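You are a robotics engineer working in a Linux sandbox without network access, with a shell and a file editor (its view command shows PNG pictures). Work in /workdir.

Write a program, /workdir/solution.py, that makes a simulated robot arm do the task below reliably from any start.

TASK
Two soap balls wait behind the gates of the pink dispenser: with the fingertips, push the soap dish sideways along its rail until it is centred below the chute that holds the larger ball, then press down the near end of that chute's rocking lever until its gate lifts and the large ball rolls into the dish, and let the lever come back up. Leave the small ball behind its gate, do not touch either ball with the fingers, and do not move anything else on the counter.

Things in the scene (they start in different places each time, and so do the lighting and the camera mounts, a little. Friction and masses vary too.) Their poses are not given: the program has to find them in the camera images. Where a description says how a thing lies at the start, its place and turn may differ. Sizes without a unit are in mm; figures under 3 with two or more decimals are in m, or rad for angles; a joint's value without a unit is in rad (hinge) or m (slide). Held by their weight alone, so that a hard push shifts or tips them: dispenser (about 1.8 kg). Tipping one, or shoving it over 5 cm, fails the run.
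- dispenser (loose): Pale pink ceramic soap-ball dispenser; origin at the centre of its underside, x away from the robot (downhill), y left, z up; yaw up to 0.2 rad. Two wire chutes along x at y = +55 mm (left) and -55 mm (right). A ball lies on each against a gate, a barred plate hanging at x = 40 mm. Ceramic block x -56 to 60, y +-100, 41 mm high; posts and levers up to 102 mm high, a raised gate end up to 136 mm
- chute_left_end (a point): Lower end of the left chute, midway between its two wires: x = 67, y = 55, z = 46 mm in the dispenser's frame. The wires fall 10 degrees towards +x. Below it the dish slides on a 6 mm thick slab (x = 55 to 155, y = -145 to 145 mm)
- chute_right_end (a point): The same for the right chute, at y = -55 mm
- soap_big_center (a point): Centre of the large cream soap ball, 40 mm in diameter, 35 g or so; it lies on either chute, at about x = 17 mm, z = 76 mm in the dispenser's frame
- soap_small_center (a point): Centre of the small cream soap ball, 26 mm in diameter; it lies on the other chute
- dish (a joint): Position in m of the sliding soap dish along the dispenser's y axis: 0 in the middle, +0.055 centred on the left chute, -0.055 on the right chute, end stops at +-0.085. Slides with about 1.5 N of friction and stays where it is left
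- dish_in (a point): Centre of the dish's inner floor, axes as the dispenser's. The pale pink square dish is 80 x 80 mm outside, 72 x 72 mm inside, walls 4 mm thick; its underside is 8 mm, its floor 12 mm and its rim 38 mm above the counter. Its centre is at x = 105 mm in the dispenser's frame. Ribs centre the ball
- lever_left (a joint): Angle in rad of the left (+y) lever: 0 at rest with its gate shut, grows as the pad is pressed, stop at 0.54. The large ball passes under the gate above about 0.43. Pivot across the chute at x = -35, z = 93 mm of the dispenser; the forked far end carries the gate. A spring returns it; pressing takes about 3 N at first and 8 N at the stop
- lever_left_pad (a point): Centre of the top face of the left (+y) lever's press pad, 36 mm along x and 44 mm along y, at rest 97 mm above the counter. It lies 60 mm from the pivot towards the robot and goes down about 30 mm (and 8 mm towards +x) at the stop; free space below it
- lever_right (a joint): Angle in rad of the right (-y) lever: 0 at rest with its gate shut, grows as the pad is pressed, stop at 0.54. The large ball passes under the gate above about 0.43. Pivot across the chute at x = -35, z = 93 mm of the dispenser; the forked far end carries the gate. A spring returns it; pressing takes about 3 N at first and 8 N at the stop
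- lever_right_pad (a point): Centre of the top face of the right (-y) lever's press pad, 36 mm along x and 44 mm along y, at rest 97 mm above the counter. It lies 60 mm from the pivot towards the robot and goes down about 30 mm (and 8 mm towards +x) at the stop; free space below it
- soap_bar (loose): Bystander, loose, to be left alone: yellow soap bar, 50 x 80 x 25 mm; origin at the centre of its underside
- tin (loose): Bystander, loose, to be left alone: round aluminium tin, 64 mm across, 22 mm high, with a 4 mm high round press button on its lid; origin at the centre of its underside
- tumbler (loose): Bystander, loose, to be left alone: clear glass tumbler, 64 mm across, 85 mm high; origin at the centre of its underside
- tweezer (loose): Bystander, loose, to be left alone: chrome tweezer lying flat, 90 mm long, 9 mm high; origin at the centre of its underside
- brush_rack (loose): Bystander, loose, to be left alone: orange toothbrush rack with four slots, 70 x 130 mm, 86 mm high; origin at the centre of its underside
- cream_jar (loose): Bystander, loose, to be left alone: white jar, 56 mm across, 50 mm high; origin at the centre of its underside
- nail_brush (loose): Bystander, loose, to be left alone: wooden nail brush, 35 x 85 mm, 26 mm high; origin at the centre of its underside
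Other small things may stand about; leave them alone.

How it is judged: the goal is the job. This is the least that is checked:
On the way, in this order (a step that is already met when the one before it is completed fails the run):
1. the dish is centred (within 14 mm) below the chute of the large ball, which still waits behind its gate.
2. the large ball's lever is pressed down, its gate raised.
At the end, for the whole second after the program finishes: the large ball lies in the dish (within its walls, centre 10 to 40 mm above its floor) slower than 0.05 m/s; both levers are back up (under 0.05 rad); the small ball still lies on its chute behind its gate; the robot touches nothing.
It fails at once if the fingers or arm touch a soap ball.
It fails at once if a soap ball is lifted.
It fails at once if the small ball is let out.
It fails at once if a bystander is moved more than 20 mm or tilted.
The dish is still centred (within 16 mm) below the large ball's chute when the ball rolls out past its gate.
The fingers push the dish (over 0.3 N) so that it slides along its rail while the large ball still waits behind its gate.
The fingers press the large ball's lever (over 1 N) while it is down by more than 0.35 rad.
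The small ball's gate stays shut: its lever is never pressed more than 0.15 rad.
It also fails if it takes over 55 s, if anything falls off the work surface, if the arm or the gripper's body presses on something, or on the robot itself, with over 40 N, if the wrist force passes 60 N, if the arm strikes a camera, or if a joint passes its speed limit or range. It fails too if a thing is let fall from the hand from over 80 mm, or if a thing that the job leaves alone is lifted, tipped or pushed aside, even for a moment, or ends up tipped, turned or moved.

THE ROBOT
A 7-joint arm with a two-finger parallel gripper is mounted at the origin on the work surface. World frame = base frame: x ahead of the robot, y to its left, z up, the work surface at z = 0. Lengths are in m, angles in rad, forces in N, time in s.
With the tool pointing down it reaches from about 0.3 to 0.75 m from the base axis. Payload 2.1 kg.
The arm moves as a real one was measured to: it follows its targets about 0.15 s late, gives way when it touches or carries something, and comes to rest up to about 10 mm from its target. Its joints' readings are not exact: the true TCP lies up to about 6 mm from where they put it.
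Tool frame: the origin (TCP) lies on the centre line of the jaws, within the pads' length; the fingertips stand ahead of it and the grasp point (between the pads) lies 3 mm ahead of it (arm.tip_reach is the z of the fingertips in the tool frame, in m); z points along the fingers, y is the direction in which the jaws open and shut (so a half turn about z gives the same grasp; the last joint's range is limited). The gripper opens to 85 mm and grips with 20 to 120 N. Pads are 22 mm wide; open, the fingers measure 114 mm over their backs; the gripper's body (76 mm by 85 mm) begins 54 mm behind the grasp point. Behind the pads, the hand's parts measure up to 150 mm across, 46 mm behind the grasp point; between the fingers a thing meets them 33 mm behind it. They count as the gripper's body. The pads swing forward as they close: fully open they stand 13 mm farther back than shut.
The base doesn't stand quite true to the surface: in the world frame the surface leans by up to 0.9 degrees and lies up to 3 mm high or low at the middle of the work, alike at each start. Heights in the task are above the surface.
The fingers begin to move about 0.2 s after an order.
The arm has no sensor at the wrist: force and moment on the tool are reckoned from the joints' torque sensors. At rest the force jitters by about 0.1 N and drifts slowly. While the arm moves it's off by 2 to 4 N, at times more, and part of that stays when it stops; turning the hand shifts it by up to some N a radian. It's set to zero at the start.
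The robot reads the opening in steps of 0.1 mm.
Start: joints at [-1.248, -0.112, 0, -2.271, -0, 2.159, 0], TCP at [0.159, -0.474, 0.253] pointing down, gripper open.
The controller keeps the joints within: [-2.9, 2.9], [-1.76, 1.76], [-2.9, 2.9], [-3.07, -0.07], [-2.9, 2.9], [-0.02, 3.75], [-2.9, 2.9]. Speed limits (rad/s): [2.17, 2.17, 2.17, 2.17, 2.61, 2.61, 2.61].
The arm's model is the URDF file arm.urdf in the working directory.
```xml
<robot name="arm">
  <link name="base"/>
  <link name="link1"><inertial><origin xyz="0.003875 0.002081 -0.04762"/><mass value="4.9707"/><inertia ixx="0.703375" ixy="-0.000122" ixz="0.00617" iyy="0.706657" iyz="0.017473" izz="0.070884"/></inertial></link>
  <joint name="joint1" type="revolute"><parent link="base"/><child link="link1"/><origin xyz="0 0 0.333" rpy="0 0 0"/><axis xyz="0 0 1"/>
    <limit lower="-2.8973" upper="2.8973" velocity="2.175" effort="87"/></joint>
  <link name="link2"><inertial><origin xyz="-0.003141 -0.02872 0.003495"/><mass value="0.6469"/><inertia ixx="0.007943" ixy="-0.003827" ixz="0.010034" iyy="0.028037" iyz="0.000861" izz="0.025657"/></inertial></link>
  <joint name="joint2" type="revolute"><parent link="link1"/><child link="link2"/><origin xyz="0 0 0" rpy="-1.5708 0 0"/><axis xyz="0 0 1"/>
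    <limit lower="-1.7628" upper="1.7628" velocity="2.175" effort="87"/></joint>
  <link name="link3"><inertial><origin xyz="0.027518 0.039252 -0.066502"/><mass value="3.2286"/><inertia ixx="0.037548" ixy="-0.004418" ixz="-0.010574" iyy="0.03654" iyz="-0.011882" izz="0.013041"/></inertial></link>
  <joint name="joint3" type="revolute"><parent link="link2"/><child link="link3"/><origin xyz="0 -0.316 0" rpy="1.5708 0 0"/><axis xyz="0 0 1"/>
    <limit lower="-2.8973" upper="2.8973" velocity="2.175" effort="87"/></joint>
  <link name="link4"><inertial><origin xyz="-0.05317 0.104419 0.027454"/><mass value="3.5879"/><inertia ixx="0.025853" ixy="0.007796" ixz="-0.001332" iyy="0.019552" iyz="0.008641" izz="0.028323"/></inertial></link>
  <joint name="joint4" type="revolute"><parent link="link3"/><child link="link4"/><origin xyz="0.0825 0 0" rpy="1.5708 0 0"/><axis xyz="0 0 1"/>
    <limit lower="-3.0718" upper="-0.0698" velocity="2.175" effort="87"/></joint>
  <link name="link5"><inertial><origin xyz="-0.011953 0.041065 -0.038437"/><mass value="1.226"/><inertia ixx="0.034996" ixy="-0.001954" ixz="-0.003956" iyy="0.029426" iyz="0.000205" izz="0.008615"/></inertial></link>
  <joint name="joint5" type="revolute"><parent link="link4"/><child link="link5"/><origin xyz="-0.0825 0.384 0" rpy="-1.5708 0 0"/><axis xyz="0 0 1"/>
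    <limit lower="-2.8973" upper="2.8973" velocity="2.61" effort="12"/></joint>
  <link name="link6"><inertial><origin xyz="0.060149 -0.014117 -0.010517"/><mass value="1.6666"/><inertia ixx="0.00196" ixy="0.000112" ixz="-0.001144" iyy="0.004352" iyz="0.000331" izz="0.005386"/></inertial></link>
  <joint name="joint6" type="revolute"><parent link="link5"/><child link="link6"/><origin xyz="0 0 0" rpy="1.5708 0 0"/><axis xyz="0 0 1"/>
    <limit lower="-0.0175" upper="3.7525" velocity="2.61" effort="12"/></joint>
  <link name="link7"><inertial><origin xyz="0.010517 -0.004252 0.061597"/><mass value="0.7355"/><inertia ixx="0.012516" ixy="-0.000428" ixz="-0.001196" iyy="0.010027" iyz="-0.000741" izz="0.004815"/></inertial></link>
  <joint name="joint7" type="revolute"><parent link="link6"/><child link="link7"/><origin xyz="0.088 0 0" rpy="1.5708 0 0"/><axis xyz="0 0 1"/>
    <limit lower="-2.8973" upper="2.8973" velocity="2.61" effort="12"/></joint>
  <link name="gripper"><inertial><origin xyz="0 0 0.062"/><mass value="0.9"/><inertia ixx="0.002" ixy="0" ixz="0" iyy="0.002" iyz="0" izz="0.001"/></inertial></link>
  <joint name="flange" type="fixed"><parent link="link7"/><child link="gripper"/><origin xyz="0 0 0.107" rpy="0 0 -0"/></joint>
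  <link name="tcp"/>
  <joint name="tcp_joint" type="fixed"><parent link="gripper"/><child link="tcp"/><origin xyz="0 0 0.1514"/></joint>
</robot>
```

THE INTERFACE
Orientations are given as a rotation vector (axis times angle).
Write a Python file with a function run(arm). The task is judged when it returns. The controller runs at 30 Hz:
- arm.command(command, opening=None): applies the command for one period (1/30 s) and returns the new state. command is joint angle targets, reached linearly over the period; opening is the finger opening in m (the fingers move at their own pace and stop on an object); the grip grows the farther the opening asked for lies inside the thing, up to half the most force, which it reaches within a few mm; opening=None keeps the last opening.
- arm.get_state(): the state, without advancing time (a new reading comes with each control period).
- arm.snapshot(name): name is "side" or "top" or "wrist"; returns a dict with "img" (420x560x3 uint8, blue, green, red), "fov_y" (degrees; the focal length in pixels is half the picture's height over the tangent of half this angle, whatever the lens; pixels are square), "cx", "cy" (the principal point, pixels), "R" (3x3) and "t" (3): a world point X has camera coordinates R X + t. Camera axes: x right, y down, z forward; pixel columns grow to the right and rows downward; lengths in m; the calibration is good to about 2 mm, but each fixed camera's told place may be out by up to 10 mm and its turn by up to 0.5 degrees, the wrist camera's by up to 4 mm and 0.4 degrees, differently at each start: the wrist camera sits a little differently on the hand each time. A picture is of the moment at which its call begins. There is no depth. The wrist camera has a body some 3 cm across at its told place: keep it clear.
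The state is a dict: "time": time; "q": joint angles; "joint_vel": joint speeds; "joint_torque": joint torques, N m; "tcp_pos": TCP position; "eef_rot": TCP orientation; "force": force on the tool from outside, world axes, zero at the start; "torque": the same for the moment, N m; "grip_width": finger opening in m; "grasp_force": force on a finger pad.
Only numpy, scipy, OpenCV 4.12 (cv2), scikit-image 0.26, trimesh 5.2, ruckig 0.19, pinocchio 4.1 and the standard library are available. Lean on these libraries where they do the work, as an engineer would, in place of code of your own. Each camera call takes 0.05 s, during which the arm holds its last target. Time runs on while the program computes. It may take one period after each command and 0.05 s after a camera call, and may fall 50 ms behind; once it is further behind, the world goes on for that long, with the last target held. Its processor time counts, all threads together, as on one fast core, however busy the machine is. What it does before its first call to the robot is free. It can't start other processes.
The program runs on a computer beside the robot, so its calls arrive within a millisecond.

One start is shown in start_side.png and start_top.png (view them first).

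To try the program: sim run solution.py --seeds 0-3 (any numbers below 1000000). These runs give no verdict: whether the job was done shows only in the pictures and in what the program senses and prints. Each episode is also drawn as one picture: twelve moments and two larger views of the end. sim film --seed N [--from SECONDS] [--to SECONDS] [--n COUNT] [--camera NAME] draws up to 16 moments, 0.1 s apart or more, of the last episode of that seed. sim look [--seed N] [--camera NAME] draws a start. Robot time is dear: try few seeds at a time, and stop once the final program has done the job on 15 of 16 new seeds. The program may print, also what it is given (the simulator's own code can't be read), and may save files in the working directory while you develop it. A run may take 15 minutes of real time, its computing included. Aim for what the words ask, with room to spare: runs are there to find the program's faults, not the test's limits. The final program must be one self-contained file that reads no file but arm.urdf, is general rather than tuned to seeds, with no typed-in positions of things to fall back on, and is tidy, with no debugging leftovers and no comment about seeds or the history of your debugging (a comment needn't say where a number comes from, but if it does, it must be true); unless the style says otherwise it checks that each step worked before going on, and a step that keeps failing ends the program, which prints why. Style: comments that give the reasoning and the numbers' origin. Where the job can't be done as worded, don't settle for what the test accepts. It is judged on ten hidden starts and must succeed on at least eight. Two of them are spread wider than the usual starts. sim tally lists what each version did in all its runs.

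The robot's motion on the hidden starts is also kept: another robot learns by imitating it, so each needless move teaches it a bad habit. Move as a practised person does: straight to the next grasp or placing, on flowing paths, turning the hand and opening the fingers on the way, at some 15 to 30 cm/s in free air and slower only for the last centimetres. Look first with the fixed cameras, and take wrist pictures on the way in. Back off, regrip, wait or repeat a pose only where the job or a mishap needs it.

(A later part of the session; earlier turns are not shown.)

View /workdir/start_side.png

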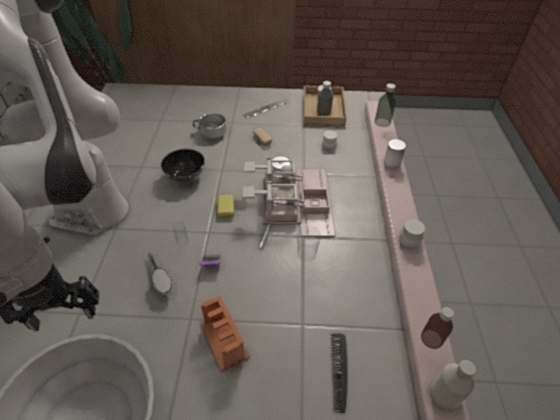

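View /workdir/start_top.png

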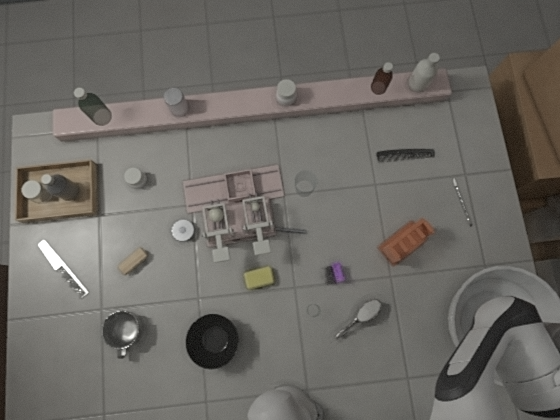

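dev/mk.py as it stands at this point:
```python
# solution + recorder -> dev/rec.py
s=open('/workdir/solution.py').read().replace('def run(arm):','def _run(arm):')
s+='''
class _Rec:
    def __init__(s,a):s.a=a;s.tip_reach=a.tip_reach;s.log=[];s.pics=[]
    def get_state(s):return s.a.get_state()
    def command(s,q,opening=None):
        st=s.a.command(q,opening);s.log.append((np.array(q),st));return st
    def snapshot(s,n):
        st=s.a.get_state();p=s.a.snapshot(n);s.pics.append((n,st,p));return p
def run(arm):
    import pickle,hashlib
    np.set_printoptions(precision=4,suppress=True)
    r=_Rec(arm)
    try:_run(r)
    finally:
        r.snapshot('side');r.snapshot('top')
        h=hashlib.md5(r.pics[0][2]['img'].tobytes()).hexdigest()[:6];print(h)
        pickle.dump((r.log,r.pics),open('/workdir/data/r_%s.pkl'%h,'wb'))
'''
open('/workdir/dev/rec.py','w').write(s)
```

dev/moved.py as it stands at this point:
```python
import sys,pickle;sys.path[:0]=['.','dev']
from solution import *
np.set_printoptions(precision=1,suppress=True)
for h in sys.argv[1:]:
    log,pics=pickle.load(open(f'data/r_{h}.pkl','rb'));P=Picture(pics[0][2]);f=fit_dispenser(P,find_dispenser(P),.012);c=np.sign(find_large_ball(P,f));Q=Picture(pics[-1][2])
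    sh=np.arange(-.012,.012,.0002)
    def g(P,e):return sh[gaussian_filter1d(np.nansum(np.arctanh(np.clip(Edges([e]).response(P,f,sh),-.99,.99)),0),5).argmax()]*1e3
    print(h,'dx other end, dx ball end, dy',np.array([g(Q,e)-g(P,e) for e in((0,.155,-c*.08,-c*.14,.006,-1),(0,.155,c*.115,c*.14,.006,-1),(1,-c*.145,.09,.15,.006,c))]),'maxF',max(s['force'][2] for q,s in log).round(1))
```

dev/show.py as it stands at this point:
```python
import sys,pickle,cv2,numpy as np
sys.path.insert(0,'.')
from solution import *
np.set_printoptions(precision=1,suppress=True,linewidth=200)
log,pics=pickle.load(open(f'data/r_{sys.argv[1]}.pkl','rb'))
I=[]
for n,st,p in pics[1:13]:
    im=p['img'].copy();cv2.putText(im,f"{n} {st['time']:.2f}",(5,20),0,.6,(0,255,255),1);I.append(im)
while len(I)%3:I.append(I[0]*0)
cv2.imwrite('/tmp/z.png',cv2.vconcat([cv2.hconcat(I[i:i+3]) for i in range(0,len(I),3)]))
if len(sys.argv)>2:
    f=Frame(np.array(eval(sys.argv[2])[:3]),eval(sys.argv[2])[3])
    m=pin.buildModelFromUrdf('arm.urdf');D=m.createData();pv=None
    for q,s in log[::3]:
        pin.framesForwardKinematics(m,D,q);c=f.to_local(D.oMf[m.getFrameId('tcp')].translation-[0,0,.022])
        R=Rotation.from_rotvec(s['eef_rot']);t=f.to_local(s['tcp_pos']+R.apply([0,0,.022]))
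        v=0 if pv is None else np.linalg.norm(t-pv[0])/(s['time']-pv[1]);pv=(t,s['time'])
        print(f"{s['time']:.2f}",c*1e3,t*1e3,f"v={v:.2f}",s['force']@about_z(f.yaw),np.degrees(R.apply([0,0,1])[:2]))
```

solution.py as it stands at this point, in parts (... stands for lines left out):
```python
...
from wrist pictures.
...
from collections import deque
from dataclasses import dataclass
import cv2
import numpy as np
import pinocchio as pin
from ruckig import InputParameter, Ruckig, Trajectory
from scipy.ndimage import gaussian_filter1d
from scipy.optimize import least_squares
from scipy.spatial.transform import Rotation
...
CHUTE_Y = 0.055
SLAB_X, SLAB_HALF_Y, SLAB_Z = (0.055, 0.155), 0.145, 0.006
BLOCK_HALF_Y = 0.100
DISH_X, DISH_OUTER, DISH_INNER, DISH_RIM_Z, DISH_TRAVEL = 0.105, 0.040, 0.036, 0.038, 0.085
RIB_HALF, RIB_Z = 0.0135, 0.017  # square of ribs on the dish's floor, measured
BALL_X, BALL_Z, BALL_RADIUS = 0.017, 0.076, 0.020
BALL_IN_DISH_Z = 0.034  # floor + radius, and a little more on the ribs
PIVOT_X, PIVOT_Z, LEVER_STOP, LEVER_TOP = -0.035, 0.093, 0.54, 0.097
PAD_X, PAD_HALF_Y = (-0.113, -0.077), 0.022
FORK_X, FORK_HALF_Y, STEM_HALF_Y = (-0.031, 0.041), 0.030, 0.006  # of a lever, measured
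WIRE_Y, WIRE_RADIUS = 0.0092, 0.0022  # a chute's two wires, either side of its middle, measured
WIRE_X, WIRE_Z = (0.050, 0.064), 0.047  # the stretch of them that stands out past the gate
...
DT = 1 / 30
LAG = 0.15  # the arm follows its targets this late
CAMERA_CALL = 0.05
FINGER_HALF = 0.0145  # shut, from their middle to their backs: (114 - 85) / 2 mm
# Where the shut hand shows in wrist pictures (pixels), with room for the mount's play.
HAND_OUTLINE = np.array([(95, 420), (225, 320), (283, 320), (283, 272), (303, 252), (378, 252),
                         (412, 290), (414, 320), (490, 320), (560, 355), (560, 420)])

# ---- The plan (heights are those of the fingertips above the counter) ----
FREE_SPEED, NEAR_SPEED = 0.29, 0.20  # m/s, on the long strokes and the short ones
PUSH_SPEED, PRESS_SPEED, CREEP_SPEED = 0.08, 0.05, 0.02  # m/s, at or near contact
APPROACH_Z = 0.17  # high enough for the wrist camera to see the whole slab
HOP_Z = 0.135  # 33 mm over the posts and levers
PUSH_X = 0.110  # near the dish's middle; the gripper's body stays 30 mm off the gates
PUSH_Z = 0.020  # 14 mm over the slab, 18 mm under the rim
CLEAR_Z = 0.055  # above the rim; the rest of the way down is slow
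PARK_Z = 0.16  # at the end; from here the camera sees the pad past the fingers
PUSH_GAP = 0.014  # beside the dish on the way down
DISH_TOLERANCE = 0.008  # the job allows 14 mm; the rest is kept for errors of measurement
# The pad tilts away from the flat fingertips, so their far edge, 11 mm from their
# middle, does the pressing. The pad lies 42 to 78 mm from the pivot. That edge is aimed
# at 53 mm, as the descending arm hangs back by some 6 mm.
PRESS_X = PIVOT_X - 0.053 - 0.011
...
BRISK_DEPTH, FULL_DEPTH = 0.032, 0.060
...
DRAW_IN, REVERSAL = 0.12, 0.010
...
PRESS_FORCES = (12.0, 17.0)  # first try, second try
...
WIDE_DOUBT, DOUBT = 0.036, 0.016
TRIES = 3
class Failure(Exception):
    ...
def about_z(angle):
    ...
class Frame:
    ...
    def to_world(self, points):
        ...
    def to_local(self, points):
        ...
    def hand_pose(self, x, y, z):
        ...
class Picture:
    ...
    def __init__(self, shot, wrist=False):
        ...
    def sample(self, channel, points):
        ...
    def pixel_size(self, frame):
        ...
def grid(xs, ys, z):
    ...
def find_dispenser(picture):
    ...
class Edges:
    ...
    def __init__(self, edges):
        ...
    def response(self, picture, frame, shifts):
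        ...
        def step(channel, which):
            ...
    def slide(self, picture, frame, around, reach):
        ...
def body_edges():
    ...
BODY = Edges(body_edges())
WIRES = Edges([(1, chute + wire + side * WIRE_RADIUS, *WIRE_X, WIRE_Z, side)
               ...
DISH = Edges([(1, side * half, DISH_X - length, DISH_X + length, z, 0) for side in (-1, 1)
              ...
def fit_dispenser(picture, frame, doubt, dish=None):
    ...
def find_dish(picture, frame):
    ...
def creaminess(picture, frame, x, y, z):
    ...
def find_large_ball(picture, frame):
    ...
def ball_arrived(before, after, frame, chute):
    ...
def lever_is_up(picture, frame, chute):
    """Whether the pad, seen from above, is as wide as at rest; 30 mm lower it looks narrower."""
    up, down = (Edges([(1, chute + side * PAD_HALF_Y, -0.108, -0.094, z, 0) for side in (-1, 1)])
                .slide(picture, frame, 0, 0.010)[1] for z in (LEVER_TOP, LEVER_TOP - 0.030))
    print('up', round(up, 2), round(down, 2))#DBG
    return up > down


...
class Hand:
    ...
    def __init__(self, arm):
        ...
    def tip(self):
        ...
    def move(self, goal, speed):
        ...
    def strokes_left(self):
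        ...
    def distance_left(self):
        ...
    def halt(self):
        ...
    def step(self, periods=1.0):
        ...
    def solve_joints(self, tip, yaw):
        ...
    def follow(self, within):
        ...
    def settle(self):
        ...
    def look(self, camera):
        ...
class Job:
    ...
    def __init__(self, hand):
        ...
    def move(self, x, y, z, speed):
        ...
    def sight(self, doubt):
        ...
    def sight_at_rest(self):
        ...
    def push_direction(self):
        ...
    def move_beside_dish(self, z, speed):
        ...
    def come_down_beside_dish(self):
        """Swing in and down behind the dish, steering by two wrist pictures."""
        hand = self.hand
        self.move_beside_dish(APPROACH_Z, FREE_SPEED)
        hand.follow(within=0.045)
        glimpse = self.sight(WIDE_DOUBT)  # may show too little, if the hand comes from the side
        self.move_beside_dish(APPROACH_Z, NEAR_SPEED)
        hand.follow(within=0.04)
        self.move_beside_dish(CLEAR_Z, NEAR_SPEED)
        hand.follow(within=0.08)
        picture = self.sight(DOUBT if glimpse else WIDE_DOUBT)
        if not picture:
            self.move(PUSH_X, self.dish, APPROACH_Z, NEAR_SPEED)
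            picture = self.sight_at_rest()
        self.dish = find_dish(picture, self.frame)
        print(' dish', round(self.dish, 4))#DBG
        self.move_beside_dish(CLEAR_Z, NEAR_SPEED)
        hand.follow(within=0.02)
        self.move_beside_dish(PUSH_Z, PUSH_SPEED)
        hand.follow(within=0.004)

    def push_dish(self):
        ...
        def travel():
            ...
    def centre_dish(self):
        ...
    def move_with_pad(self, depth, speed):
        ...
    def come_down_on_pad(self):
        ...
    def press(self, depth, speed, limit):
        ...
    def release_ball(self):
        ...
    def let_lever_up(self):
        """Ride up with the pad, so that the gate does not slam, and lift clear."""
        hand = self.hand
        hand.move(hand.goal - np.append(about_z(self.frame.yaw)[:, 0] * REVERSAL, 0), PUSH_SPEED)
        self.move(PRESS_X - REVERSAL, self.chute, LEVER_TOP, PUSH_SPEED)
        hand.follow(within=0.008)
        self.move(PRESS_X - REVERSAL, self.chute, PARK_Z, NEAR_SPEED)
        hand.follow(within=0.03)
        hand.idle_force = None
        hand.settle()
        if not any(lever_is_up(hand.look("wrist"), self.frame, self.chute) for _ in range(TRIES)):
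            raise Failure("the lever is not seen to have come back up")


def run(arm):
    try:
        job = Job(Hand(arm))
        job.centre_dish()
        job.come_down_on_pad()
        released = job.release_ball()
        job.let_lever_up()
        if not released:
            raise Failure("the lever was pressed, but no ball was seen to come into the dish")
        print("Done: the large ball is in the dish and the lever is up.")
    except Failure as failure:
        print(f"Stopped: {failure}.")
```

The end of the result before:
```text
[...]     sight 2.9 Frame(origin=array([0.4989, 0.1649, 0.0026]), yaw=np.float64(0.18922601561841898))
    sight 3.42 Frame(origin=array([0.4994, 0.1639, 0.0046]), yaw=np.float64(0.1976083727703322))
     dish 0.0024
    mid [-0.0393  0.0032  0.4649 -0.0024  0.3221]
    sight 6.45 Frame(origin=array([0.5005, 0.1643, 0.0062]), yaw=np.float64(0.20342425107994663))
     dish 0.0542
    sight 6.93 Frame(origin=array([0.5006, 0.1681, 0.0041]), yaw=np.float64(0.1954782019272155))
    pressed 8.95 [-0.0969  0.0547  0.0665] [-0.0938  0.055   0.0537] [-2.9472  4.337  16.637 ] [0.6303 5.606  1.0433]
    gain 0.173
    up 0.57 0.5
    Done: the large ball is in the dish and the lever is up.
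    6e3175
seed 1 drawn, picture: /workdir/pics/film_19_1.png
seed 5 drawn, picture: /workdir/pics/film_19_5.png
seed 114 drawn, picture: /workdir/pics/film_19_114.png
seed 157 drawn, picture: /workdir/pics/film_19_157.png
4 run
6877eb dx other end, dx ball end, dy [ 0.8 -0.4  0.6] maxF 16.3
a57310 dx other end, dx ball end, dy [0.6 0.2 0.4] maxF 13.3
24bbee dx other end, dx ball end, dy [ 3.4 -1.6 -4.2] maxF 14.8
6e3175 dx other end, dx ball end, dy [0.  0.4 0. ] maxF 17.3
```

```bash
cd /workdir; sed -i 's/-0.108, -0.094, z, 0/-0.110, -0.100, z, 0/; s/^PARK_Z = 0.16 /PARK_Z = 0.17 /; s/PUSH_SPEED, PRESS_SPEED, CREEP_SPEED = 0.08/PUSH_SPEED, PRESS_SPEED, CREEP_SPEED = 0.06/' solution.py; python3 dev/mk.py; sim run dev/rec.py --seeds 157 | tee /tmp/o.txt;python3 dev/moved.py 24bbee;  python3 dev/show.py 24bbee "[.589,-.056,0.003,-.107]" | sed -n 30,64p
```

```text
seed 157: ran (12.12 s)
  peaks (forces smoothed over 0.04 s; joint_speed as a share of its limit): {'wrist_N': 16.91, 'joint_speed': 0.55}
  printed:
    top Frame(origin=array([ 0.5788, -0.0591,  0.    ]), yaw=np.float64(-0.12810320633197303)) -0.055 -0.024899999999999436
    sight 2.7 Frame(origin=array([ 0.5884, -0.0551,  0.0022]), yaw=np.float64(-0.10699478730025803))
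    sight 3.22 Frame(origin=array([ 0.5886, -0.0556,  0.0034]), yaw=np.float64(-0.10736247070307321))
     dish -0.0214
    mid [ 0.0207  0.0025  0.7171 -0.0003  0.5492]
    sight 6.08 Frame(origin=array([ 0.5889, -0.0567,  0.0026]), yaw=np.float64(-0.11929089379398965))
     dish -0.0536
    sight 6.53 Frame(origin=array([ 0.5886, -0.0546, -0.0015]), yaw=np.float64(-0.12828965793236835))
    pressed 8.75 [-0.0975 -0.0547  0.0675] [-0.0933 -0.055   0.0497] [-2.8181  3.1922 14.6801] [-0.8872  3.5075  2.4026]
    gain 0.185
    up 0.8 0.28
    Done: the large ball is in the dish and the lever is up.
    24bbee
seed 157 drawn, picture: /workdir/pics/film_20_157.png
1 run
24bbee dx other end, dx ball end, dy [ 2.2 -1.  -2.6] maxF 16.8
3.03 [112.4  40.8 142.1] [102.9  41.  161.4] v=0.09 [-0.3  4.4  1.5] [1.4 0.5]
3.13 [112.9  41.  117.6] [105.   41.7 150.6] v=0.11 [-0.2  2.8  3. ] [0.9 0.5]
3.28 [113.2  41.4  92.7] [102.6  41.7 122.3] v=0.19 [-0.4  2.6  0.8] [-0.5  0.6]
3.38 [113.9  43.5  74.3] [103.5  41.8 101.5] v=0.21 [-0.6  3.9  1.8] [-0.7  0.6]
3.48 [114.4  44.6  61. ] [104.7  42.9  81. ] v=0.21 [-0.9  2.7 -0.1] [-0.7  0.6]
3.58 [115.1  45.   52.7] [105.6  44.9  63.8] v=0.17 [-0.8  4.6 -0.4] [-0.7  0.7]
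3.68 [115.9  45.4  47. ] [106.4  46.2  52.8] v=0.11 [-0.3  2.6  0.4] [-0.5  0.6]
3.78 [116.5  45.6  41.7] [107.4  46.4  47.6] v=0.05 [-1.7  3.4  0.4] [-0.3  0.6]
3.88 [117.   45.9  35.8] [108.1  46.3  44.9] v=0.03 [-1.4  4.3  1.7] [-0.2  0.6]
3.98 [117.3  46.1  29.1] [108.4  46.4  41.2] v=0.04 [-0.9  4.1  1.7] [-0.1  0.6]
4.08 [117.6  46.3  22.5] [108.3  46.6  35.2] v=0.06 [0.4 2.9 1.4] [-0.1  0.6]
4.18 [117.9  44.6  19.5] [108.1  46.9  27.6] v=0.08 [-1.2  2.7  1.2] [-0.1  0.6]
4.28 [118.3  39.2  19. ] [108.1  46.4  21.1] v=0.06 [-1.8  3.8  1.4] [-0.   0.6]
4.38 [118.6  33.3  19.1] [109.   43.   18.9] v=0.04 [-0.8  3.6  1. ] [0.  0.4]
4.48 [118.7  27.3  19.5] [110.6  36.9  19.8] v=0.06 [-0.1  3.9  1.8] [0.2 0.1]
4.58 [118.4  21.2  19.6] [111.2  31.8  20. ] v=0.05 [-2.4  5.3  0.5] [ 0.2 -0. ]
4.68 [118.   14.9  19.6] [111.5  27.   20.1] v=0.05 [-1.4  5.  -0.2] [ 0.2 -0. ]
4.78 [117.5   6.9  19.7] [111.7  20.9  20. ] v=0.06 [-1.1  5.9 -0.9] [ 0.2 -0.1]
4.93 [117.    1.2  19.8] [112.1  10.4  20.1] v=0.07 [-1.8  3.7 -0.8] [ 0.2 -0.1]
5.03 [116.4   0.5  20.7] [112.2   4.8  20. ] v=0.06 [-1.6  3.5 -0.8] [ 0.2 -0.1]
5.13 [115.7   1.   26.6] [112.2   2.   20. ] v=0.03 [-1.9  4.2 -0.7] [ 0.2 -0.1]
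5.23 [115.1   2.4  40.7] [112.9   1.9  20.7] v=0.01 [-0.9  3.7 -1.9] [ 0.3 -0.1]
5.33 [114.6   4.2  60.3] [117.2   1.9  26.9] v=0.08 [-0.3  1.5 -2.5] [ 0.9 -0.2]
5.43 [113.9   6.1  80.7] [122.2   2.3  42.7] v=0.17 [-1.1  1.7 -2. ] [ 1.7 -0.2]
5.53 [113.1   8.  101. ] [123.9   3.5  65.7] v=0.23 [-0.1  1.8 -0.8] [ 1.9 -0.2]
5.63 [112.3   9.8 119.6] [123.    5.8  90.4] v=0.25 [0.2 2.4 1.2] [ 1.9 -0.2]
5.73 [109.4  10.5 131.8] [120.7   8.1 112.2] v=0.22 [-1.3  4.   1.1] [ 1.8 -0.2]
5.83 [ 99.7   8.6 135.6] [117.3   9.6 128.2] v=0.16 [-1.   3.   1.3] [ 1.5 -0.2]
5.93 [ 81.5   3.7 135.5] [112.7   9.6 135.8] v=0.09 [1.  2.9 1.2] [ 1.  -0.1]
6.08 [ 43.3  -8.3 135.4] [ 90.6   5.3 130.6] v=0.15 [ 2.2  4.5 -1.8] [-0.8 -0. ]
6.18 [ 15.3 -17.2 135.3] [ 68.3  -3.  127.3] v=0.24 [2.  3.6 0.6] [-2.  0.]
6.28 [-12.7 -26.  135. ] [ 42.5 -13.7 127.4] v=0.28 [ 0.   4.2 -0.1] [-2.5  0.1]
6.38 [-40.5 -34.8 135. ] [ 13.2 -24.2 128.9] v=0.31 [ 1.1  3.1 -0.3] [-2.8  0.2]
6.53 [-77.7 -46.7 135.1] [-33.  -37.2 130.2] v=0.32 [-0.2  3.6 -0.2] [-3.1  0.4]
6.68 [-99.  -52.  130.7] [-73.8 -47.9 130.5] v=0.28 [-1.2  2.5  0.8] [-2.9  0.5]
```

```bash
cd /workdir; cp solution.py dev/solution_dbg.py; python3 - <<'E'
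s=''.join(l for l in open('solution.py') if '#DBG' not in l)
def rep(a,b):
    global s
    assert s.count(a)==1,(a,s.count(a));s=s.replace(a,b)
rep("FREE_SPEED, NEAR_SPEED = 0.29, 0.20  # m/s, on the long strokes and the short ones","FREE_SPEED, NEAR_SPEED, SLOW_SPEED = 0.29, 0.20, 0.08  # m/s: long strokes, short ones, last cm")
rep("# m/s, at or near contact","# m/s, in contact")
rep("        hand.follow(within=0.02)\n        self.move_beside_dish(PUSH_Z, PUSH_SPEED)","        hand.follow(within=0.027)\n        self.move_beside_dish(PUSH_Z, SLOW_SPEED)")
rep("REVERSAL, 0), PUSH_SPEED)","REVERSAL, 0), SLOW_SPEED)")
rep("self.chute, LEVER_TOP, PUSH_SPEED)","self.chute, LEVER_TOP, SLOW_SPEED)")
rep('''        print("Done: the large ball is in the dish and the lever is up.")''','''        print(f"Done: the dish is {abs(job.dish - job.chute) * 1000:.0f} mm off the chute's middle,"
              " the large ball lies in it and the lever is up.")''')
open('solution.py','w').write(s)
E
cat solution.py; awk 'length>100' solution.py
```

```text
"""Slide the soap dish under the large ball's chute, then press that chute's lever.

The top camera finds the dispenser, the large ball and the dish. Wrist pictures
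taken on the move remove most of that camera's error. The shut fingers push the
dish from outside, hop over the levers and press the pad to its stop until the
side camera sees the ball in the dish.

Lengths are in m. "Local" means in the dispenser's frame. Dimensions are from the
task's description, except those marked "measured": these were back-projected
from wrist pictures.
"""
from collections import deque
from dataclasses import dataclass

import cv2
import numpy as np
import pinocchio as pin
from ruckig import InputParameter, Ruckig, Trajectory
from scipy.ndimage import gaussian_filter1d
from scipy.optimize import least_squares
from scipy.spatial.transform import Rotation

cv2.setNumThreads(1)  # the time of all threads counts, so more of them gain nothing

# ---- The dispenser ----
CHUTE_Y = 0.055
SLAB_X, SLAB_HALF_Y, SLAB_Z = (0.055, 0.155), 0.145, 0.006
BLOCK_HALF_Y = 0.100
DISH_X, DISH_OUTER, DISH_INNER, DISH_RIM_Z, DISH_TRAVEL = 0.105, 0.040, 0.036, 0.038, 0.085
RIB_HALF, RIB_Z = 0.0135, 0.017  # square of ribs on the dish's floor, measured
BALL_X, BALL_Z, BALL_RADIUS = 0.017, 0.076, 0.020
BALL_IN_DISH_Z = 0.034  # floor + radius, and a little more on the ribs
PIVOT_X, PIVOT_Z, LEVER_STOP, LEVER_TOP = -0.035, 0.093, 0.54, 0.097
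PAD_X, PAD_HALF_Y = (-0.113, -0.077), 0.022
FORK_X, FORK_HALF_Y, STEM_HALF_Y = (-0.031, 0.041), 0.030, 0.006  # of a lever, measured
WIRE_Y, WIRE_RADIUS = 0.0092, 0.0022  # a chute's two wires, either side of its middle, measured
WIRE_X, WIRE_Z = (0.050, 0.064), 0.047  # the stretch of them that stands out past the gate

# ---- The robot ----
DT = 1 / 30
LAG = 0.15  # the arm follows its targets this late
CAMERA_CALL = 0.05
FINGER_HALF = 0.0145  # shut, from their middle to their backs: (114 - 85) / 2 mm
# Where the shut hand shows in wrist pictures (pixels), with room for the mount's play.
HAND_OUTLINE = np.array([(95, 420), (225, 320), (283, 320), (283, 272), (303, 252), (378, 252),
                         (412, 290), (414, 320), (490, 320), (560, 355), (560, 420)])

# ---- The plan (heights are those of the fingertips above the counter) ----
FREE_SPEED, NEAR_SPEED, SLOW_SPEED = 0.29, 0.20, 0.08  # m/s: long strokes, short ones, last cm
PUSH_SPEED, PRESS_SPEED, CREEP_SPEED = 0.06, 0.05, 0.02  # m/s, in contact
APPROACH_Z = 0.17  # high enough for the wrist camera to see the whole slab
HOP_Z = 0.135  # 33 mm over the posts and levers
PUSH_X = 0.110  # near the dish's middle; the gripper's body stays 30 mm off the gates
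PUSH_Z = 0.020  # 14 mm over the slab, 18 mm under the rim
CLEAR_Z = 0.055  # above the rim; the rest of the way down is slow
PARK_Z = 0.17  # at the end; from here the camera sees the pad past the fingers
PUSH_GAP = 0.014  # beside the dish on the way down
DISH_TOLERANCE = 0.008  # the job allows 14 mm; the rest is kept for errors of measurement
# The pad tilts away from the flat fingertips, so their far edge, 11 mm from their
# middle, does the pressing. The pad lies 42 to 78 mm from the pivot. That edge is aimed
# at 53 mm, as the descending arm hangs back by some 6 mm.
PRESS_X = PIVOT_X - 0.053 - 0.011
# Depths of the target below the pad's rest. The stop is 29 mm down and the arm gives
# about 1 mm per N, so a brisk stroke to the first ends short of it; it is met at a creep.
BRISK_DEPTH, FULL_DEPTH = 0.032, 0.060
# The fingertips grip the pad better than the dispenser grips the counter, so they must
# follow the pad's arc or they shove it: 5 mm inwards over the target's 40 mm or so. On the
# way up, the arm's friction turns round and holds the fingers about 10 mm farther out
# (seen in the joint readings), which the target makes up for.
DRAW_IN, REVERSAL = 0.12, 0.010
# The stop takes 8 N and the force reading may be 4 N out. Tipping would take about
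# 30 N (18 N of weight 70 mm inside the block's edge, the fingers 40 mm outside it).
PRESS_FORCES = (12.0, 17.0)  # first try, second try
# How far a wrist picture is searched. The top camera may be out by 10 mm and 0.5 degrees
# at 1.2 m, the arm by 6 mm and the wrist camera by 4 mm: over 30 mm in all. Between two
# wrist pictures the dispenser was seen to shift by up to 9 mm, as the arm's error changes.
WIDE_DOUBT, DOUBT = 0.036, 0.016
TRIES = 3


class Failure(Exception):
    """A step that did not work; the message says why."""


def about_z(angle):
    return pin.exp3(np.array([0.0, 0.0, angle]))


@dataclass
class Frame:
    """Pose of the dispenser in the world."""
    origin: np.ndarray
    yaw: float

    def to_world(self, points):
        return np.asarray(points) @ about_z(self.yaw).T + self.origin

    def to_local(self, points):
        return (np.asarray(points) - self.origin) @ about_z(self.yaw)

    def hand_pose(self, x, y, z):
        """Fingertips at a local point, jaws along the rail, camera on the robot's side."""
        return np.append(self.to_world([x, y, z]), self.yaw)


# ======================================================================== vision

class Picture:
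    """A snapshot as log-ratio channels, which shading and exposure hardly change."""

    def __init__(self, shot, wrist=False):
        image = cv2.GaussianBlur(shot["img"].astype(np.float32), (0, 0), 0.7)
        blue, green, red = cv2.split(cv2.log(image + 5))  # + 5 calms the noise in black
        self.grey = green
        self.pink = red - green  # the ceramic is about 0.12 above counter and levers
        self.cream = 2 * green - red - blue  # balls above the counter, ceramic below it
        if wrist:
            hand = cv2.fillPoly(np.zeros(green.shape, np.uint8), [HAND_OUTLINE], 1) > 0
            for channel in (self.grey, self.pink, self.cream):
                channel[hand] = np.nan
        self.focal = image.shape[0] / 2 / np.tan(np.radians(shot["fov_y"]) / 2)
        self.centre = np.array([shot["cx"], shot["cy"]])
        self.R, self.t = np.asarray(shot["R"]), np.asarray(shot["t"])
        self.eye = -self.R.T @ self.t

    def sample(self, channel, points):
        """A channel's values at world points (..., n, 3); NaN where they are not in view."""
        seen = points.reshape(-1, 3) @ self.R.T + self.t
        pixels = (self.focal * seen[:, :2] / seen[:, 2:] + self.centre).astype(np.float32)
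        values = cv2.remap(channel, pixels.reshape(-1, points.shape[-2], 2), None,
                           cv2.INTER_LINEAR, borderValue=np.nan)
        return values.reshape(points.shape[:-1])

    def pixel_size(self, frame):
        return np.linalg.norm(self.eye - frame.origin) / self.focal


def grid(xs, ys, z):
    """Points of a level grid, x along the columns and y along the rows."""
    x, y = np.meshgrid(xs, ys)
    return np.stack([x, y, np.full_like(x, z)], axis=-1)


def find_dispenser(picture):
    """Match the pink outline (slab, and block between the levers) on a map of the counter."""
    cell = 0.004
    xs, ys = np.arange(0.2, 0.95, cell), np.arange(-0.6, 0.6, cell)  # all the arm can reach
    pink = picture.sample(picture.pink, grid(xs, ys, SLAB_Z))
    # Clipped at the ceramic's own level, so that orange and purple things don't outvote it.
    pink = np.clip(np.nan_to_num(pink - np.nanmedian(pink)), 0, 0.1)
    # The template is centred on the slab and holds a margin of bare counter,
    # which the long pink ledge behind the dispenser lacks.
    half_x, half_y = 25, 48
    patch = grid(np.arange(-half_x, half_x + 1) * cell, np.arange(-half_y, half_y + 1) * cell, 0)
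    best_score, best = -1, None
    for yaw in np.arange(-0.45, 0.46, 0.03):
        x, y, _ = np.moveaxis(patch @ about_z(yaw), -1, 0)
        slab = (abs(x) < SLAB_X[1] - DISH_X) & (abs(y) < SLAB_HALF_Y)
        block = (x < 0) & (abs(y) < BLOCK_HALF_Y) & (abs(abs(y) - CHUTE_Y) > FORK_HALF_Y)
        scores = cv2.matchTemplate(pink, np.float32(slab | block), cv2.TM_CCOEFF_NORMED)
        _, score, _, (col, row) = cv2.minMaxLoc(scores)
        if score > best_score:
            middle = np.array([xs[col + half_x], ys[row + half_y], 0])
            best_score, best = score, Frame(middle - about_z(yaw) @ [DISH_X, 0, 0], yaw)
    if best_score < 0.6:  # the dispenser scores over 0.8
        raise Failure(f"no dispenser in the top picture (best match {best_score:.2f})")
    return best


class Edges:
    """Level, straight edges in local coordinates, cut into pieces about 20 mm long.

    Each is given as (axis, place, start, end, z, sign): it lies at `place` on `axis`
    (0 for x, 1 for y) and runs from `start` to `end` on the other axis. `sign` is +1
    or -1 if the pink side is up or down that axis, 0 if only the brightness changes.
    """

    def __init__(self, edges):
        points, axes, signs = [], [], []
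        for axis, place, start, end, z, sign in edges:
            pieces = max(1, round(abs(end - start) / 0.02))
            for along in np.linspace(start, end, pieces * 7).reshape(pieces, 7):
                piece = np.full((7, 3), z)
                piece[:, axis], piece[:, 1 - axis] = place, along
                points.append(piece)
                axes.append(axis)
                signs.append(sign)
        self.points, self.axes, self.signs = np.array(points), np.array(axes), np.array(signs)
        self.normals = np.eye(3)[self.axes]

    def response(self, picture, frame, shifts):
        """Edge strength (-1 to 1, NaN out of view) of each piece, moved along its normal."""
        points = frame.to_world(self.points[:, None]
                                + shifts[:, None, None] * self.normals[:, None, None])
        # Smoothing of about a pixel, and a gain that gives an ideal step its own height.
        sigma = max(1.0, 0.7 * picture.pixel_size(frame) / (shifts[1] - shifts[0]))

        def step(channel, which):
            profile = picture.sample(channel, points[which]).mean(axis=2)
            return gaussian_filter1d(profile, sigma, order=1, truncate=3) * sigma * 2.5

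        # tanh keeps one glaring edge from outvoting several faint ones.
        strength = np.empty(points.shape[:2])
        coloured = self.signs != 0
        if coloured.any():
            strength[coloured] = np.tanh(step(picture.pink, coloured)
                                         * self.signs[coloured, None] / 0.06)
        if not coloured.all():
            strength[~coloured] = np.tanh(abs(step(picture.grey, ~coloured)) / 0.15)
        return strength

    def slide(self, picture, frame, around, reach):
        """The common shift, within `reach` of `around`, that matches best, and its score."""
        shifts = around + np.arange(-reach, reach, 0.0007)
        # What is out of view counts as a faint edge: neither for a shift nor much against it.
        score = np.nan_to_num(self.response(picture, frame, shifts), nan=0.15).mean(axis=0)
        return shifts[score.argmax()], score.max()


def body_edges():
    """The slab's outline and the levers' outlines, short of the corners."""
    edges = [(0, SLAB_X[1], -0.14, 0.14, SLAB_Z, -1)]
    for side in (-1, 1):
        chute = side * CHUTE_Y
        edges += [(1, side * SLAB_HALF_Y, SLAB_X[0] + 0.005, SLAB_X[1] - 0.005, SLAB_Z, -side),
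                  (0, SLAB_X[0], side * 0.11, side * 0.14, SLAB_Z, 1),
                  # The fork, where it has pink behind it.
                  (0, FORK_X[0], chute - 0.020, chute + 0.020, LEVER_TOP, 1),
                  (0, FORK_X[1], chute - 0.027, chute + 0.027, LEVER_TOP, 1),
                  (1, chute - side * FORK_HALF_Y, -0.025, 0.037, LEVER_TOP, -side),
                  # Pad and stem are grey on grey.
                  (0, PAD_X[0], chute - 0.018, chute + 0.018, LEVER_TOP, 0)]
        for half in (-1, 1):
            edges += [(0, PAD_X[1], chute + half * 0.009, chute + half * 0.018, LEVER_TOP, 0),
                      (1, chute + half * PAD_HALF_Y, -0.109, -0.081, LEVER_TOP, 0),
                      (1, chute + half * STEM_HALF_Y, -0.073, -0.047, LEVER_TOP, 0)]
    return edges


BODY = Edges(body_edges())
WIRES = Edges([(1, chute + wire + side * WIRE_RADIUS, *WIRE_X, WIRE_Z, side)
               for chute in (-CHUTE_Y, CHUTE_Y) for wire in (-WIRE_Y, WIRE_Y) for side in (-1, 1)])
DISH = Edges([(1, side * half, DISH_X - length, DISH_X + length, z, 0) for side in (-1, 1)
              for half, length, z in ((DISH_OUTER, 0.033, DISH_RIM_Z),
                                      (DISH_INNER, 0.033, DISH_RIM_Z),
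                                      (RIB_HALF, 0.011, RIB_Z))])


def fit_dispenser(picture, frame, doubt, dish=None):
    """Refine a pose that is good to `doubt` from the edges; None if they don't bear it out."""
    middles = BODY.points.mean(axis=1)
    usable = np.ones(len(middles), bool)
    if dish is not None:  # seen from close by, its rim hides the slab's far edge
        usable = (middles[:, 0] < SLAB_X[1] - 0.001) | (abs(middles[:, 1] - dish) > 0.06)

    # Every edge runs along x or y, so the shift on each axis can be voted for separately.
    shifts = np.arange(-doubt, doubt, 0.001)
    votes = BODY.response(picture, frame, shifts) * usable[:, None]
    shift = [shifts[gaussian_filter1d(np.nansum(votes[BODY.axes == axis], axis=0), 1.5).argmax()]
             for axis in (0, 1)]
    frame = Frame(frame.to_world([*shift, 0]), frame.yaw)

    # Then each piece finds its own edge, and x, y, z and yaw are fitted to them all.
    # Height is known to a few mm and the turn to a few hundredths: these are the priors.
    prior = np.diag(1 / np.array([doubt, doubt, 0.004, 0.03]))
    noise = max(0.001, picture.pixel_size(frame) / 2)
    for reach in (0.008, 0.004):
        shifts = np.arange(-reach, reach + 1e-6, 0.0005)
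        strength = BODY.response(picture, frame, shifts)
        in_view = usable & np.isfinite(strength).all(axis=1)
        found = in_view & (strength.max(axis=1) > 0.3)
        if min(np.sum(found & (BODY.axes == axis)) for axis in (0, 1)) < 3:
            return None
        offsets = shifts[strength[found].argmax(axis=1)]
        middle, normal = middles[found], BODY.normals[found]
        ray = middle - frame.to_local(picture.eye)
        slopes = np.column_stack([normal[:, :2],
                                  -np.sum(normal * ray, axis=1) / ray[:, 2],  # parallax
                                  np.cross(middle, normal)[:, 2]]) / noise
        change = least_squares(lambda v: np.append(slopes @ v - offsets / noise, prior @ v),
                               np.zeros(4), lambda v: np.vstack([slopes, prior]),
                               loss="soft_l1", x_scale="jac", max_nfev=10).x
        frame = Frame(frame.to_world(change[:3]), frame.yaw + change[3])
    agreeing = np.sum(abs(slopes @ change - offsets / noise) < 2)
    return frame if agreeing > 0.5 * in_view.sum() else None


def find_dish(picture, frame):
    """The dish's place on its rail: where the sides of its rim and ribs all meet edges."""
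    return DISH.slide(picture, frame, 0, DISH_TRAVEL + 0.005)[0]
< truncated lines 291-304 >
...UTE_Y))
    if not abs(left - right) > 0.012:  # the two differ by about 0.045
        raise Failure("the top picture does not show which ball is the larger")
    return CHUTE_Y if left > right else -CHUTE_Y


def ball_arrived(before, after, frame, chute):
    """Whether a ball-sized spot in the dish has turned from pink to cream."""
    # The camera's aim may be 20 mm out, and the ball tends to run on to the far wall.
    slack = np.linspace(-0.024, 0.024, 6)
    spots = [(DISH_X + 0.010 + dx, chute + dy, BALL_IN_DISH_Z) for dx in slack for dy in slack]
    gain = max(creaminess(after, frame, *spot) - creaminess(before, frame, *spot) for spot in spots)
    return gain > 0.07  # half of what a ball gives


def lever_is_up(picture, frame, chute):
    """Whether the pad, seen from above, is as wide as at rest; 30 mm lower it looks narrower."""
    up, down = (Edges([(1, chute + side * PAD_HALF_Y, -0.110, -0.100, z, 0) for side in (-1, 1)])
                .slide(picture, frame, 0, 0.010)[1] for z in (LEVER_TOP, LEVER_TOP - 0.030))
    return up > down


# ======================================================================== motion

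class Hand:
    """Moves the shut, downward fingertips; a pose is (x, y, z, yaw) in the world.

    The path is a sum of straight, jerk-limited strokes. A stroke begun before the last
    one ends rounds the corner, and what a picture teaches is added as one more small
    stroke, so the hand need not stop for either.
    """

    def __init__(self, arm):
        self.arm = arm
        self.model = pin.buildModelFromUrdf("arm.urdf")
        self.data = self.model.createData()
        self.tcp = self.model.getFrameId("tcp")
        self.state = arm.get_state()
        self.q = np.array(self.state["q"])
        x_axis = Rotation.from_rotvec(self.state["eef_rot"]).apply([1, 0, 0])
        self.goal = np.append(self.tip, np.arctan2(x_axis[1], x_axis[0]))
        self.target = self.goal.copy()
        self.strokes = []
        self.clock = 0.0
        # Joint friction leaves the arm up to 10 mm off; `trim` integrates that away.
        self.trim = np.zeros(3)
        self.idle_force = None  # set while on the pad: the force reading just before
        self.tip_at_picture = None
        self.history = deque([np.append(self.state["time"], self.tip)], maxlen=12)

    @property
    def tip(self):
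        """The fingertips' position according to the joint readings."""
        return self.state["tcp_pos"] + Rotation.from_rotvec(self.state["eef_rot"]).apply(
            [0, 0, self.arm.tip_reach])

    def move(self, goal, speed):
        """Begin a stroke that takes the path's end to `goal`."""
        change = goal - self.goal
        length = max(np.linalg.norm(change[:3]), 0.25 * abs(change[3]))  # 4 rad count as 1 m
        if length < 1e-5:
            return
        limits = InputParameter(1)
        limits.target_position = [length]
        limits.max_velocity, limits.max_acceleration, limits.max_jerk = [speed], [0.9], [5.0]
        profile = Trajectory(1)
        Ruckig(1).calculate(limits, profile)
        self.strokes.append((self.clock, profile, change, length))
        self.goal = goal

    def strokes_left(self):
        """What is still to come of each stroke."""
        return [change * (1 - profile.at_time(self.clock - start)[0][0] / length)
                for start, profile, change, length in self.strokes]

    def distance_left(self):
        """Summed over the strokes, so that two opposite ones don't pass for having arrived."""
        return sum(np.linalg.norm(left[:3]) for left in self.strokes_left())

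    def halt(self):
        """Drop what is left of the strokes."""
        self.goal, self.strokes = self.target.copy(), []

    def step(self, periods=1.0):
        """One control period, in which the path advances by `periods`."""
        self.clock += periods * DT
        self.strokes = [s for s in self.strokes if self.clock < s[0] + s[1].duration]
        self.target = self.goal - sum(self.strokes_left())
        self.solve_joints(self.target[:3] + self.trim, self.target[3])
        self.state = self.arm.command(self.q, opening=0.0)
        self.history.append(np.append(self.state["time"], self.target[:3]))
        if self.idle_force is None:
            times, *path = np.transpose(self.history)
            due = np.array([np.interp(self.state["time"] - LAG, times, p) for p in path])
            # About 2.5 / s is the most gain that LAG allows without overshoot. It fades
            # at speed, where the error is mostly lag and would be wound up for nothing.
            speed = np.linalg.norm(self.target[:3] - due) / LAG
            gain = 2.5 / (1 + (speed / 0.15) ** 4)
            self.trim = np.clip(self.trim + gain * DT * (due - self.tip), -0.012, 0.012)
        else:
            # Give way to level forces, at that same gain for an arm of about 1 N per mm.
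            level = (self.state["force"] - self.idle_force)[:2]
            self.trim[:2] = np.clip(self.trim[:2] + 0.0025 * DT * level, -0.020, 0.020)

    def solve_joints(self, tip, yaw):
        """Newton steps from the last target; joint 3 stays put, which keeps the elbow up."""
        # Far out the fingers lean outwards, by up to 0.15 rad: that brings the wrist 40 mm
        # in and keeps the elbow bent, while the gripper's body still clears the gates.
        radius = np.hypot(tip[0], tip[1])
        lean = np.interp(radius, [0.70, 0.78], [0, 0.15]) * np.array([tip[1], -tip[0], 0]) / radius
        rotation = pin.exp3(lean) @ about_z(yaw) @ np.diag([1.0, -1.0, -1.0])
        position = tip - rotation[:, 2] * self.arm.tip_reach
        moving = [0, 1, 3, 4, 5, 6]
        for _ in range(3):
            jacobian = pin.computeFrameJacobian(self.model, self.data, self.q, self.tcp,
                                                pin.LOCAL_WORLD_ALIGNED)[:, moving]
            now = pin.updateFramePlacement(self.model, self.data, self.tcp)
            error = np.append(position - now.translation, pin.log3(rotation @ now.rotation.T))
            # A little damping keeps the joints slow when the arm is nearly straight.
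            self.q[moving] += np.linalg.solve(jacobian.T @ jacobian + 1e-4 * np.eye(6),
                                              jacobian.T @ error)
        if np.linalg.norm(error[:3]) > 0.005:
            raise Failure("the dispenser is out of reach")

    def follow(self, within):
        """Follow the path until it is `within` this distance of its end."""
        while self.distance_left() > within:
            self.step()

    def settle(self):
        """Finish the path and let the arm catch up."""
        self.follow(0)
        for _ in range(int(LAG / DT)):
            self.step()

    def look(self, camera):
        """Take a picture on the move. The periods before and after make up for the hold."""
        stride = 1 + CAMERA_CALL / DT / 2
        self.step(stride)
        picture = Picture(self.arm.snapshot(camera), wrist=camera == "wrist")
        self.tip_at_picture = self.tip
        self.step(stride)
        return picture


# ======================================================================== the job

class Job:
    """What is known of the scene, and the steps of the task."""

    def __init__(self, hand):
        self.hand = hand
        top = Picture(hand.arm.snapshot("top"))
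        rough = find_dispenser(top)
        fitted = fit_dispenser(top, rough, 0.012) or rough
        self.chute = find_large_ball(top, fitted)
        self.dish = find_dish(top, fitted)
        # That camera is too far off to judge height: the dispenser stands on the counter.
        self.frame = Frame(fitted.origin * [1, 1, 0], fitted.yaw)

    def move(self, x, y, z, speed):
        self.hand.move(self.frame.hand_pose(x, y, z), speed)

    def sight(self, doubt):
        """Update the dispenser's pose from a wrist picture; None if it can't be made out.

        The wrist camera shares the errors of the joint readings, so these cancel.
        """
        picture = self.hand.look("wrist")
        frame = fit_dispenser(picture, self.frame, doubt, self.dish)
        if frame is None:
            return None
        self.frame = frame
        return picture

    def sight_at_rest(self):
        """For when a picture on the move was no good: stop and look again."""
        self.hand.settle()
        for _ in range(TRIES):
            picture = self.sight(WIDE_DOUBT)
            if picture:
                return picture
        raise Failure("the wrist camera cannot make out the dispenser")

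    @property
    def push_direction(self):
        return np.sign(self.chute - self.dish)

    def move_beside_dish(self, z, speed):
        behind = DISH_OUTER + FINGER_HALF + PUSH_GAP
        self.move(PUSH_X, self.dish - self.push_direction * behind, z, speed)

    def come_down_beside_dish(self):
        """Swing in and down behind the dish, steering by two wrist pictures."""
        hand = self.hand
        self.move_beside_dish(APPROACH_Z, FREE_SPEED)
        hand.follow(within=0.045)
        glimpse = self.sight(WIDE_DOUBT)  # may show too little, if the hand comes from the side
        self.move_beside_dish(APPROACH_Z, NEAR_SPEED)
        hand.follow(within=0.04)
        self.move_beside_dish(CLEAR_Z, NEAR_SPEED)
        hand.follow(within=0.08)
        picture = self.sight(DOUBT if glimpse else WIDE_DOUBT)
        if not picture:
            self.move(PUSH_X, self.dish, APPROACH_Z, NEAR_SPEED)
            picture = self.sight_at_rest()
        self.dish = find_dish(picture, self.frame)
        self.move_beside_dish(CLEAR_Z, NEAR_SPEED)
        hand.follow(within=0.027)
        self.move_beside_dish(PUSH_Z, SLOW_SPEED)
        hand.follow(within=0.004)

    def push_dish(self):
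        """Push the dish under the chute and lift the fingers away from its wall."""
        hand, direction = self.hand, self.push_direction
        lead = direction * (DISH_OUTER + FINGER_HALF)  # from the fingers to the dish's middle

        def travel():
            return direction * (self.frame.to_local(hand.tip)[1] + lead - self.dish)

        # A push can't be taken back, so aim short until the dish is surely sliding and a
        # picture shows it against the chutes' wires. That comparison is free of the errors
        # in the arm's readings and the camera's mount.
        self.move(PUSH_X, self.chute - lead - direction * 0.003, PUSH_Z, PUSH_SPEED)
        while hand.strokes and travel() < 0.010:
            hand.step()
        picture = hand.look("wrist")
        fingers = self.frame.to_local(hand.tip_at_picture)[1]
        wires, wires_score = WIRES.slide(picture, self.frame, 0, 0.008)
        dish, dish_score = DISH.slide(picture, self.frame, fingers + lead, 0.008)
        if min(wires_score, dish_score) > 0.2:  # else the fingers' reckoned place must do
            lead = dish - wires - fingers
        self.move(PUSH_X, self.chute - lead, PUSH_Z, CREEP_SPEED)
        hand.follow(within=0.0005)
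        self.dish = self.chute  # until the next picture says otherwise
        self.move(PUSH_X, self.chute - lead - direction * 0.010, HOP_Z, NEAR_SPEED)

    def centre_dish(self):
        """Push until a picture taken on the way to the lever shows the dish centred."""
        for _ in range(TRIES):
            self.come_down_beside_dish()
            self.push_dish()
            self.hand.follow(within=0.025)
            self.move(PRESS_X, self.chute, HOP_Z, FREE_SPEED)
            self.hand.follow(within=0.19)
            picture = self.sight(DOUBT)
            if not picture:
                self.move(PUSH_X, self.chute, APPROACH_Z, FREE_SPEED)
                picture = self.sight_at_rest()
            self.dish = find_dish(picture, self.frame)
            if abs(self.dish - self.chute) < DISH_TOLERANCE:
                return
        raise Failure(f"the dish stays {abs(self.dish - self.chute) * 1000:.0f} mm off the chute")

    def move_with_pad(self, depth, speed):
        """Aim `depth` below the pad's rest, drawing in along its arc."""
        self.move(PRESS_X + max(depth, 0) * DRAW_IN, self.chute, LEVER_TOP - depth, speed)

    def come_down_on_pad(self):
        """Finish the hop just over the pad, steering by a picture of the levers."""
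        hand = self.hand
        self.move(PRESS_X, self.chute, HOP_Z, FREE_SPEED)
        hand.follow(within=0.06)
        if not self.sight(DOUBT):
            self.sight_at_rest()
        self.move(PRESS_X, self.chute, HOP_Z, NEAR_SPEED)
        hand.follow(within=0.035)
        self.move_with_pad(-0.010, NEAR_SPEED)

    def press(self, depth, speed, limit):
        """Press towards `depth`, but stop if the upward force reading passes `limit`."""
        hand = self.hand
        self.move_with_pad(depth, speed)
        while hand.distance_left() > 0.002:
            hand.step()
            if hand.state["force"][2] > limit:
                hand.halt()

    def release_ball(self):
        """Press the pad to its stop and hold it there; say whether the ball came."""
        hand = self.hand
        empty = hand.look("side")
        hand.follow(within=0.006)
        idle = hand.state["force"]  # the reading's offset, coming down in free air
        self.press(0, PRESS_SPEED, idle[2] + PRESS_FORCES[0])
        hand.idle_force = idle
        self.press(BRISK_DEPTH, PRESS_SPEED, idle[2] + PRESS_FORCES[0])
        for force in PRESS_FORCES:
            self.press(FULL_DEPTH, CREEP_SPEED, idle[2] + force)
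            deadline = hand.state["time"] + 2.0  # the ball needs about 0.5 s
            while hand.state["time"] < deadline:
                if ball_arrived(empty, hand.look("side"), self.frame, self.chute):
                    return True
        return False

    def let_lever_up(self):
        """Ride up with the pad, so that the gate does not slam, and lift clear."""
        hand = self.hand
        hand.move(hand.goal - np.append(about_z(self.frame.yaw)[:, 0] * REVERSAL, 0), SLOW_SPEED)
        self.move(PRESS_X - REVERSAL, self.chute, LEVER_TOP, SLOW_SPEED)
        hand.follow(within=0.008)
        self.move(PRESS_X - REVERSAL, self.chute, PARK_Z, NEAR_SPEED)
        hand.follow(within=0.03)
        hand.idle_force = None
        hand.settle()
        if not any(lever_is_up(hand.look("wrist"), self.frame, self.chute) for _ in range(TRIES)):
            raise Failure("the lever is not seen to have come back up")


def run(arm):
    try:
        job = Job(Hand(arm))
        job.centre_dish()
        job.come_down_on_pad()
        released = job.release_ball()
        job.let_lever_up()
        if not released:
            raise Failure("the lever was pressed, but no ball was seen to come into the dish")
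        print(f"Done: the dish is {abs(job.dish - job.chute) * 1000:.0f} mm off the chute's middle,"
              " the large ball lies in it and the lever is up.")
    except Failure as failure:
        print(f"Stopped: {failure}.")
```

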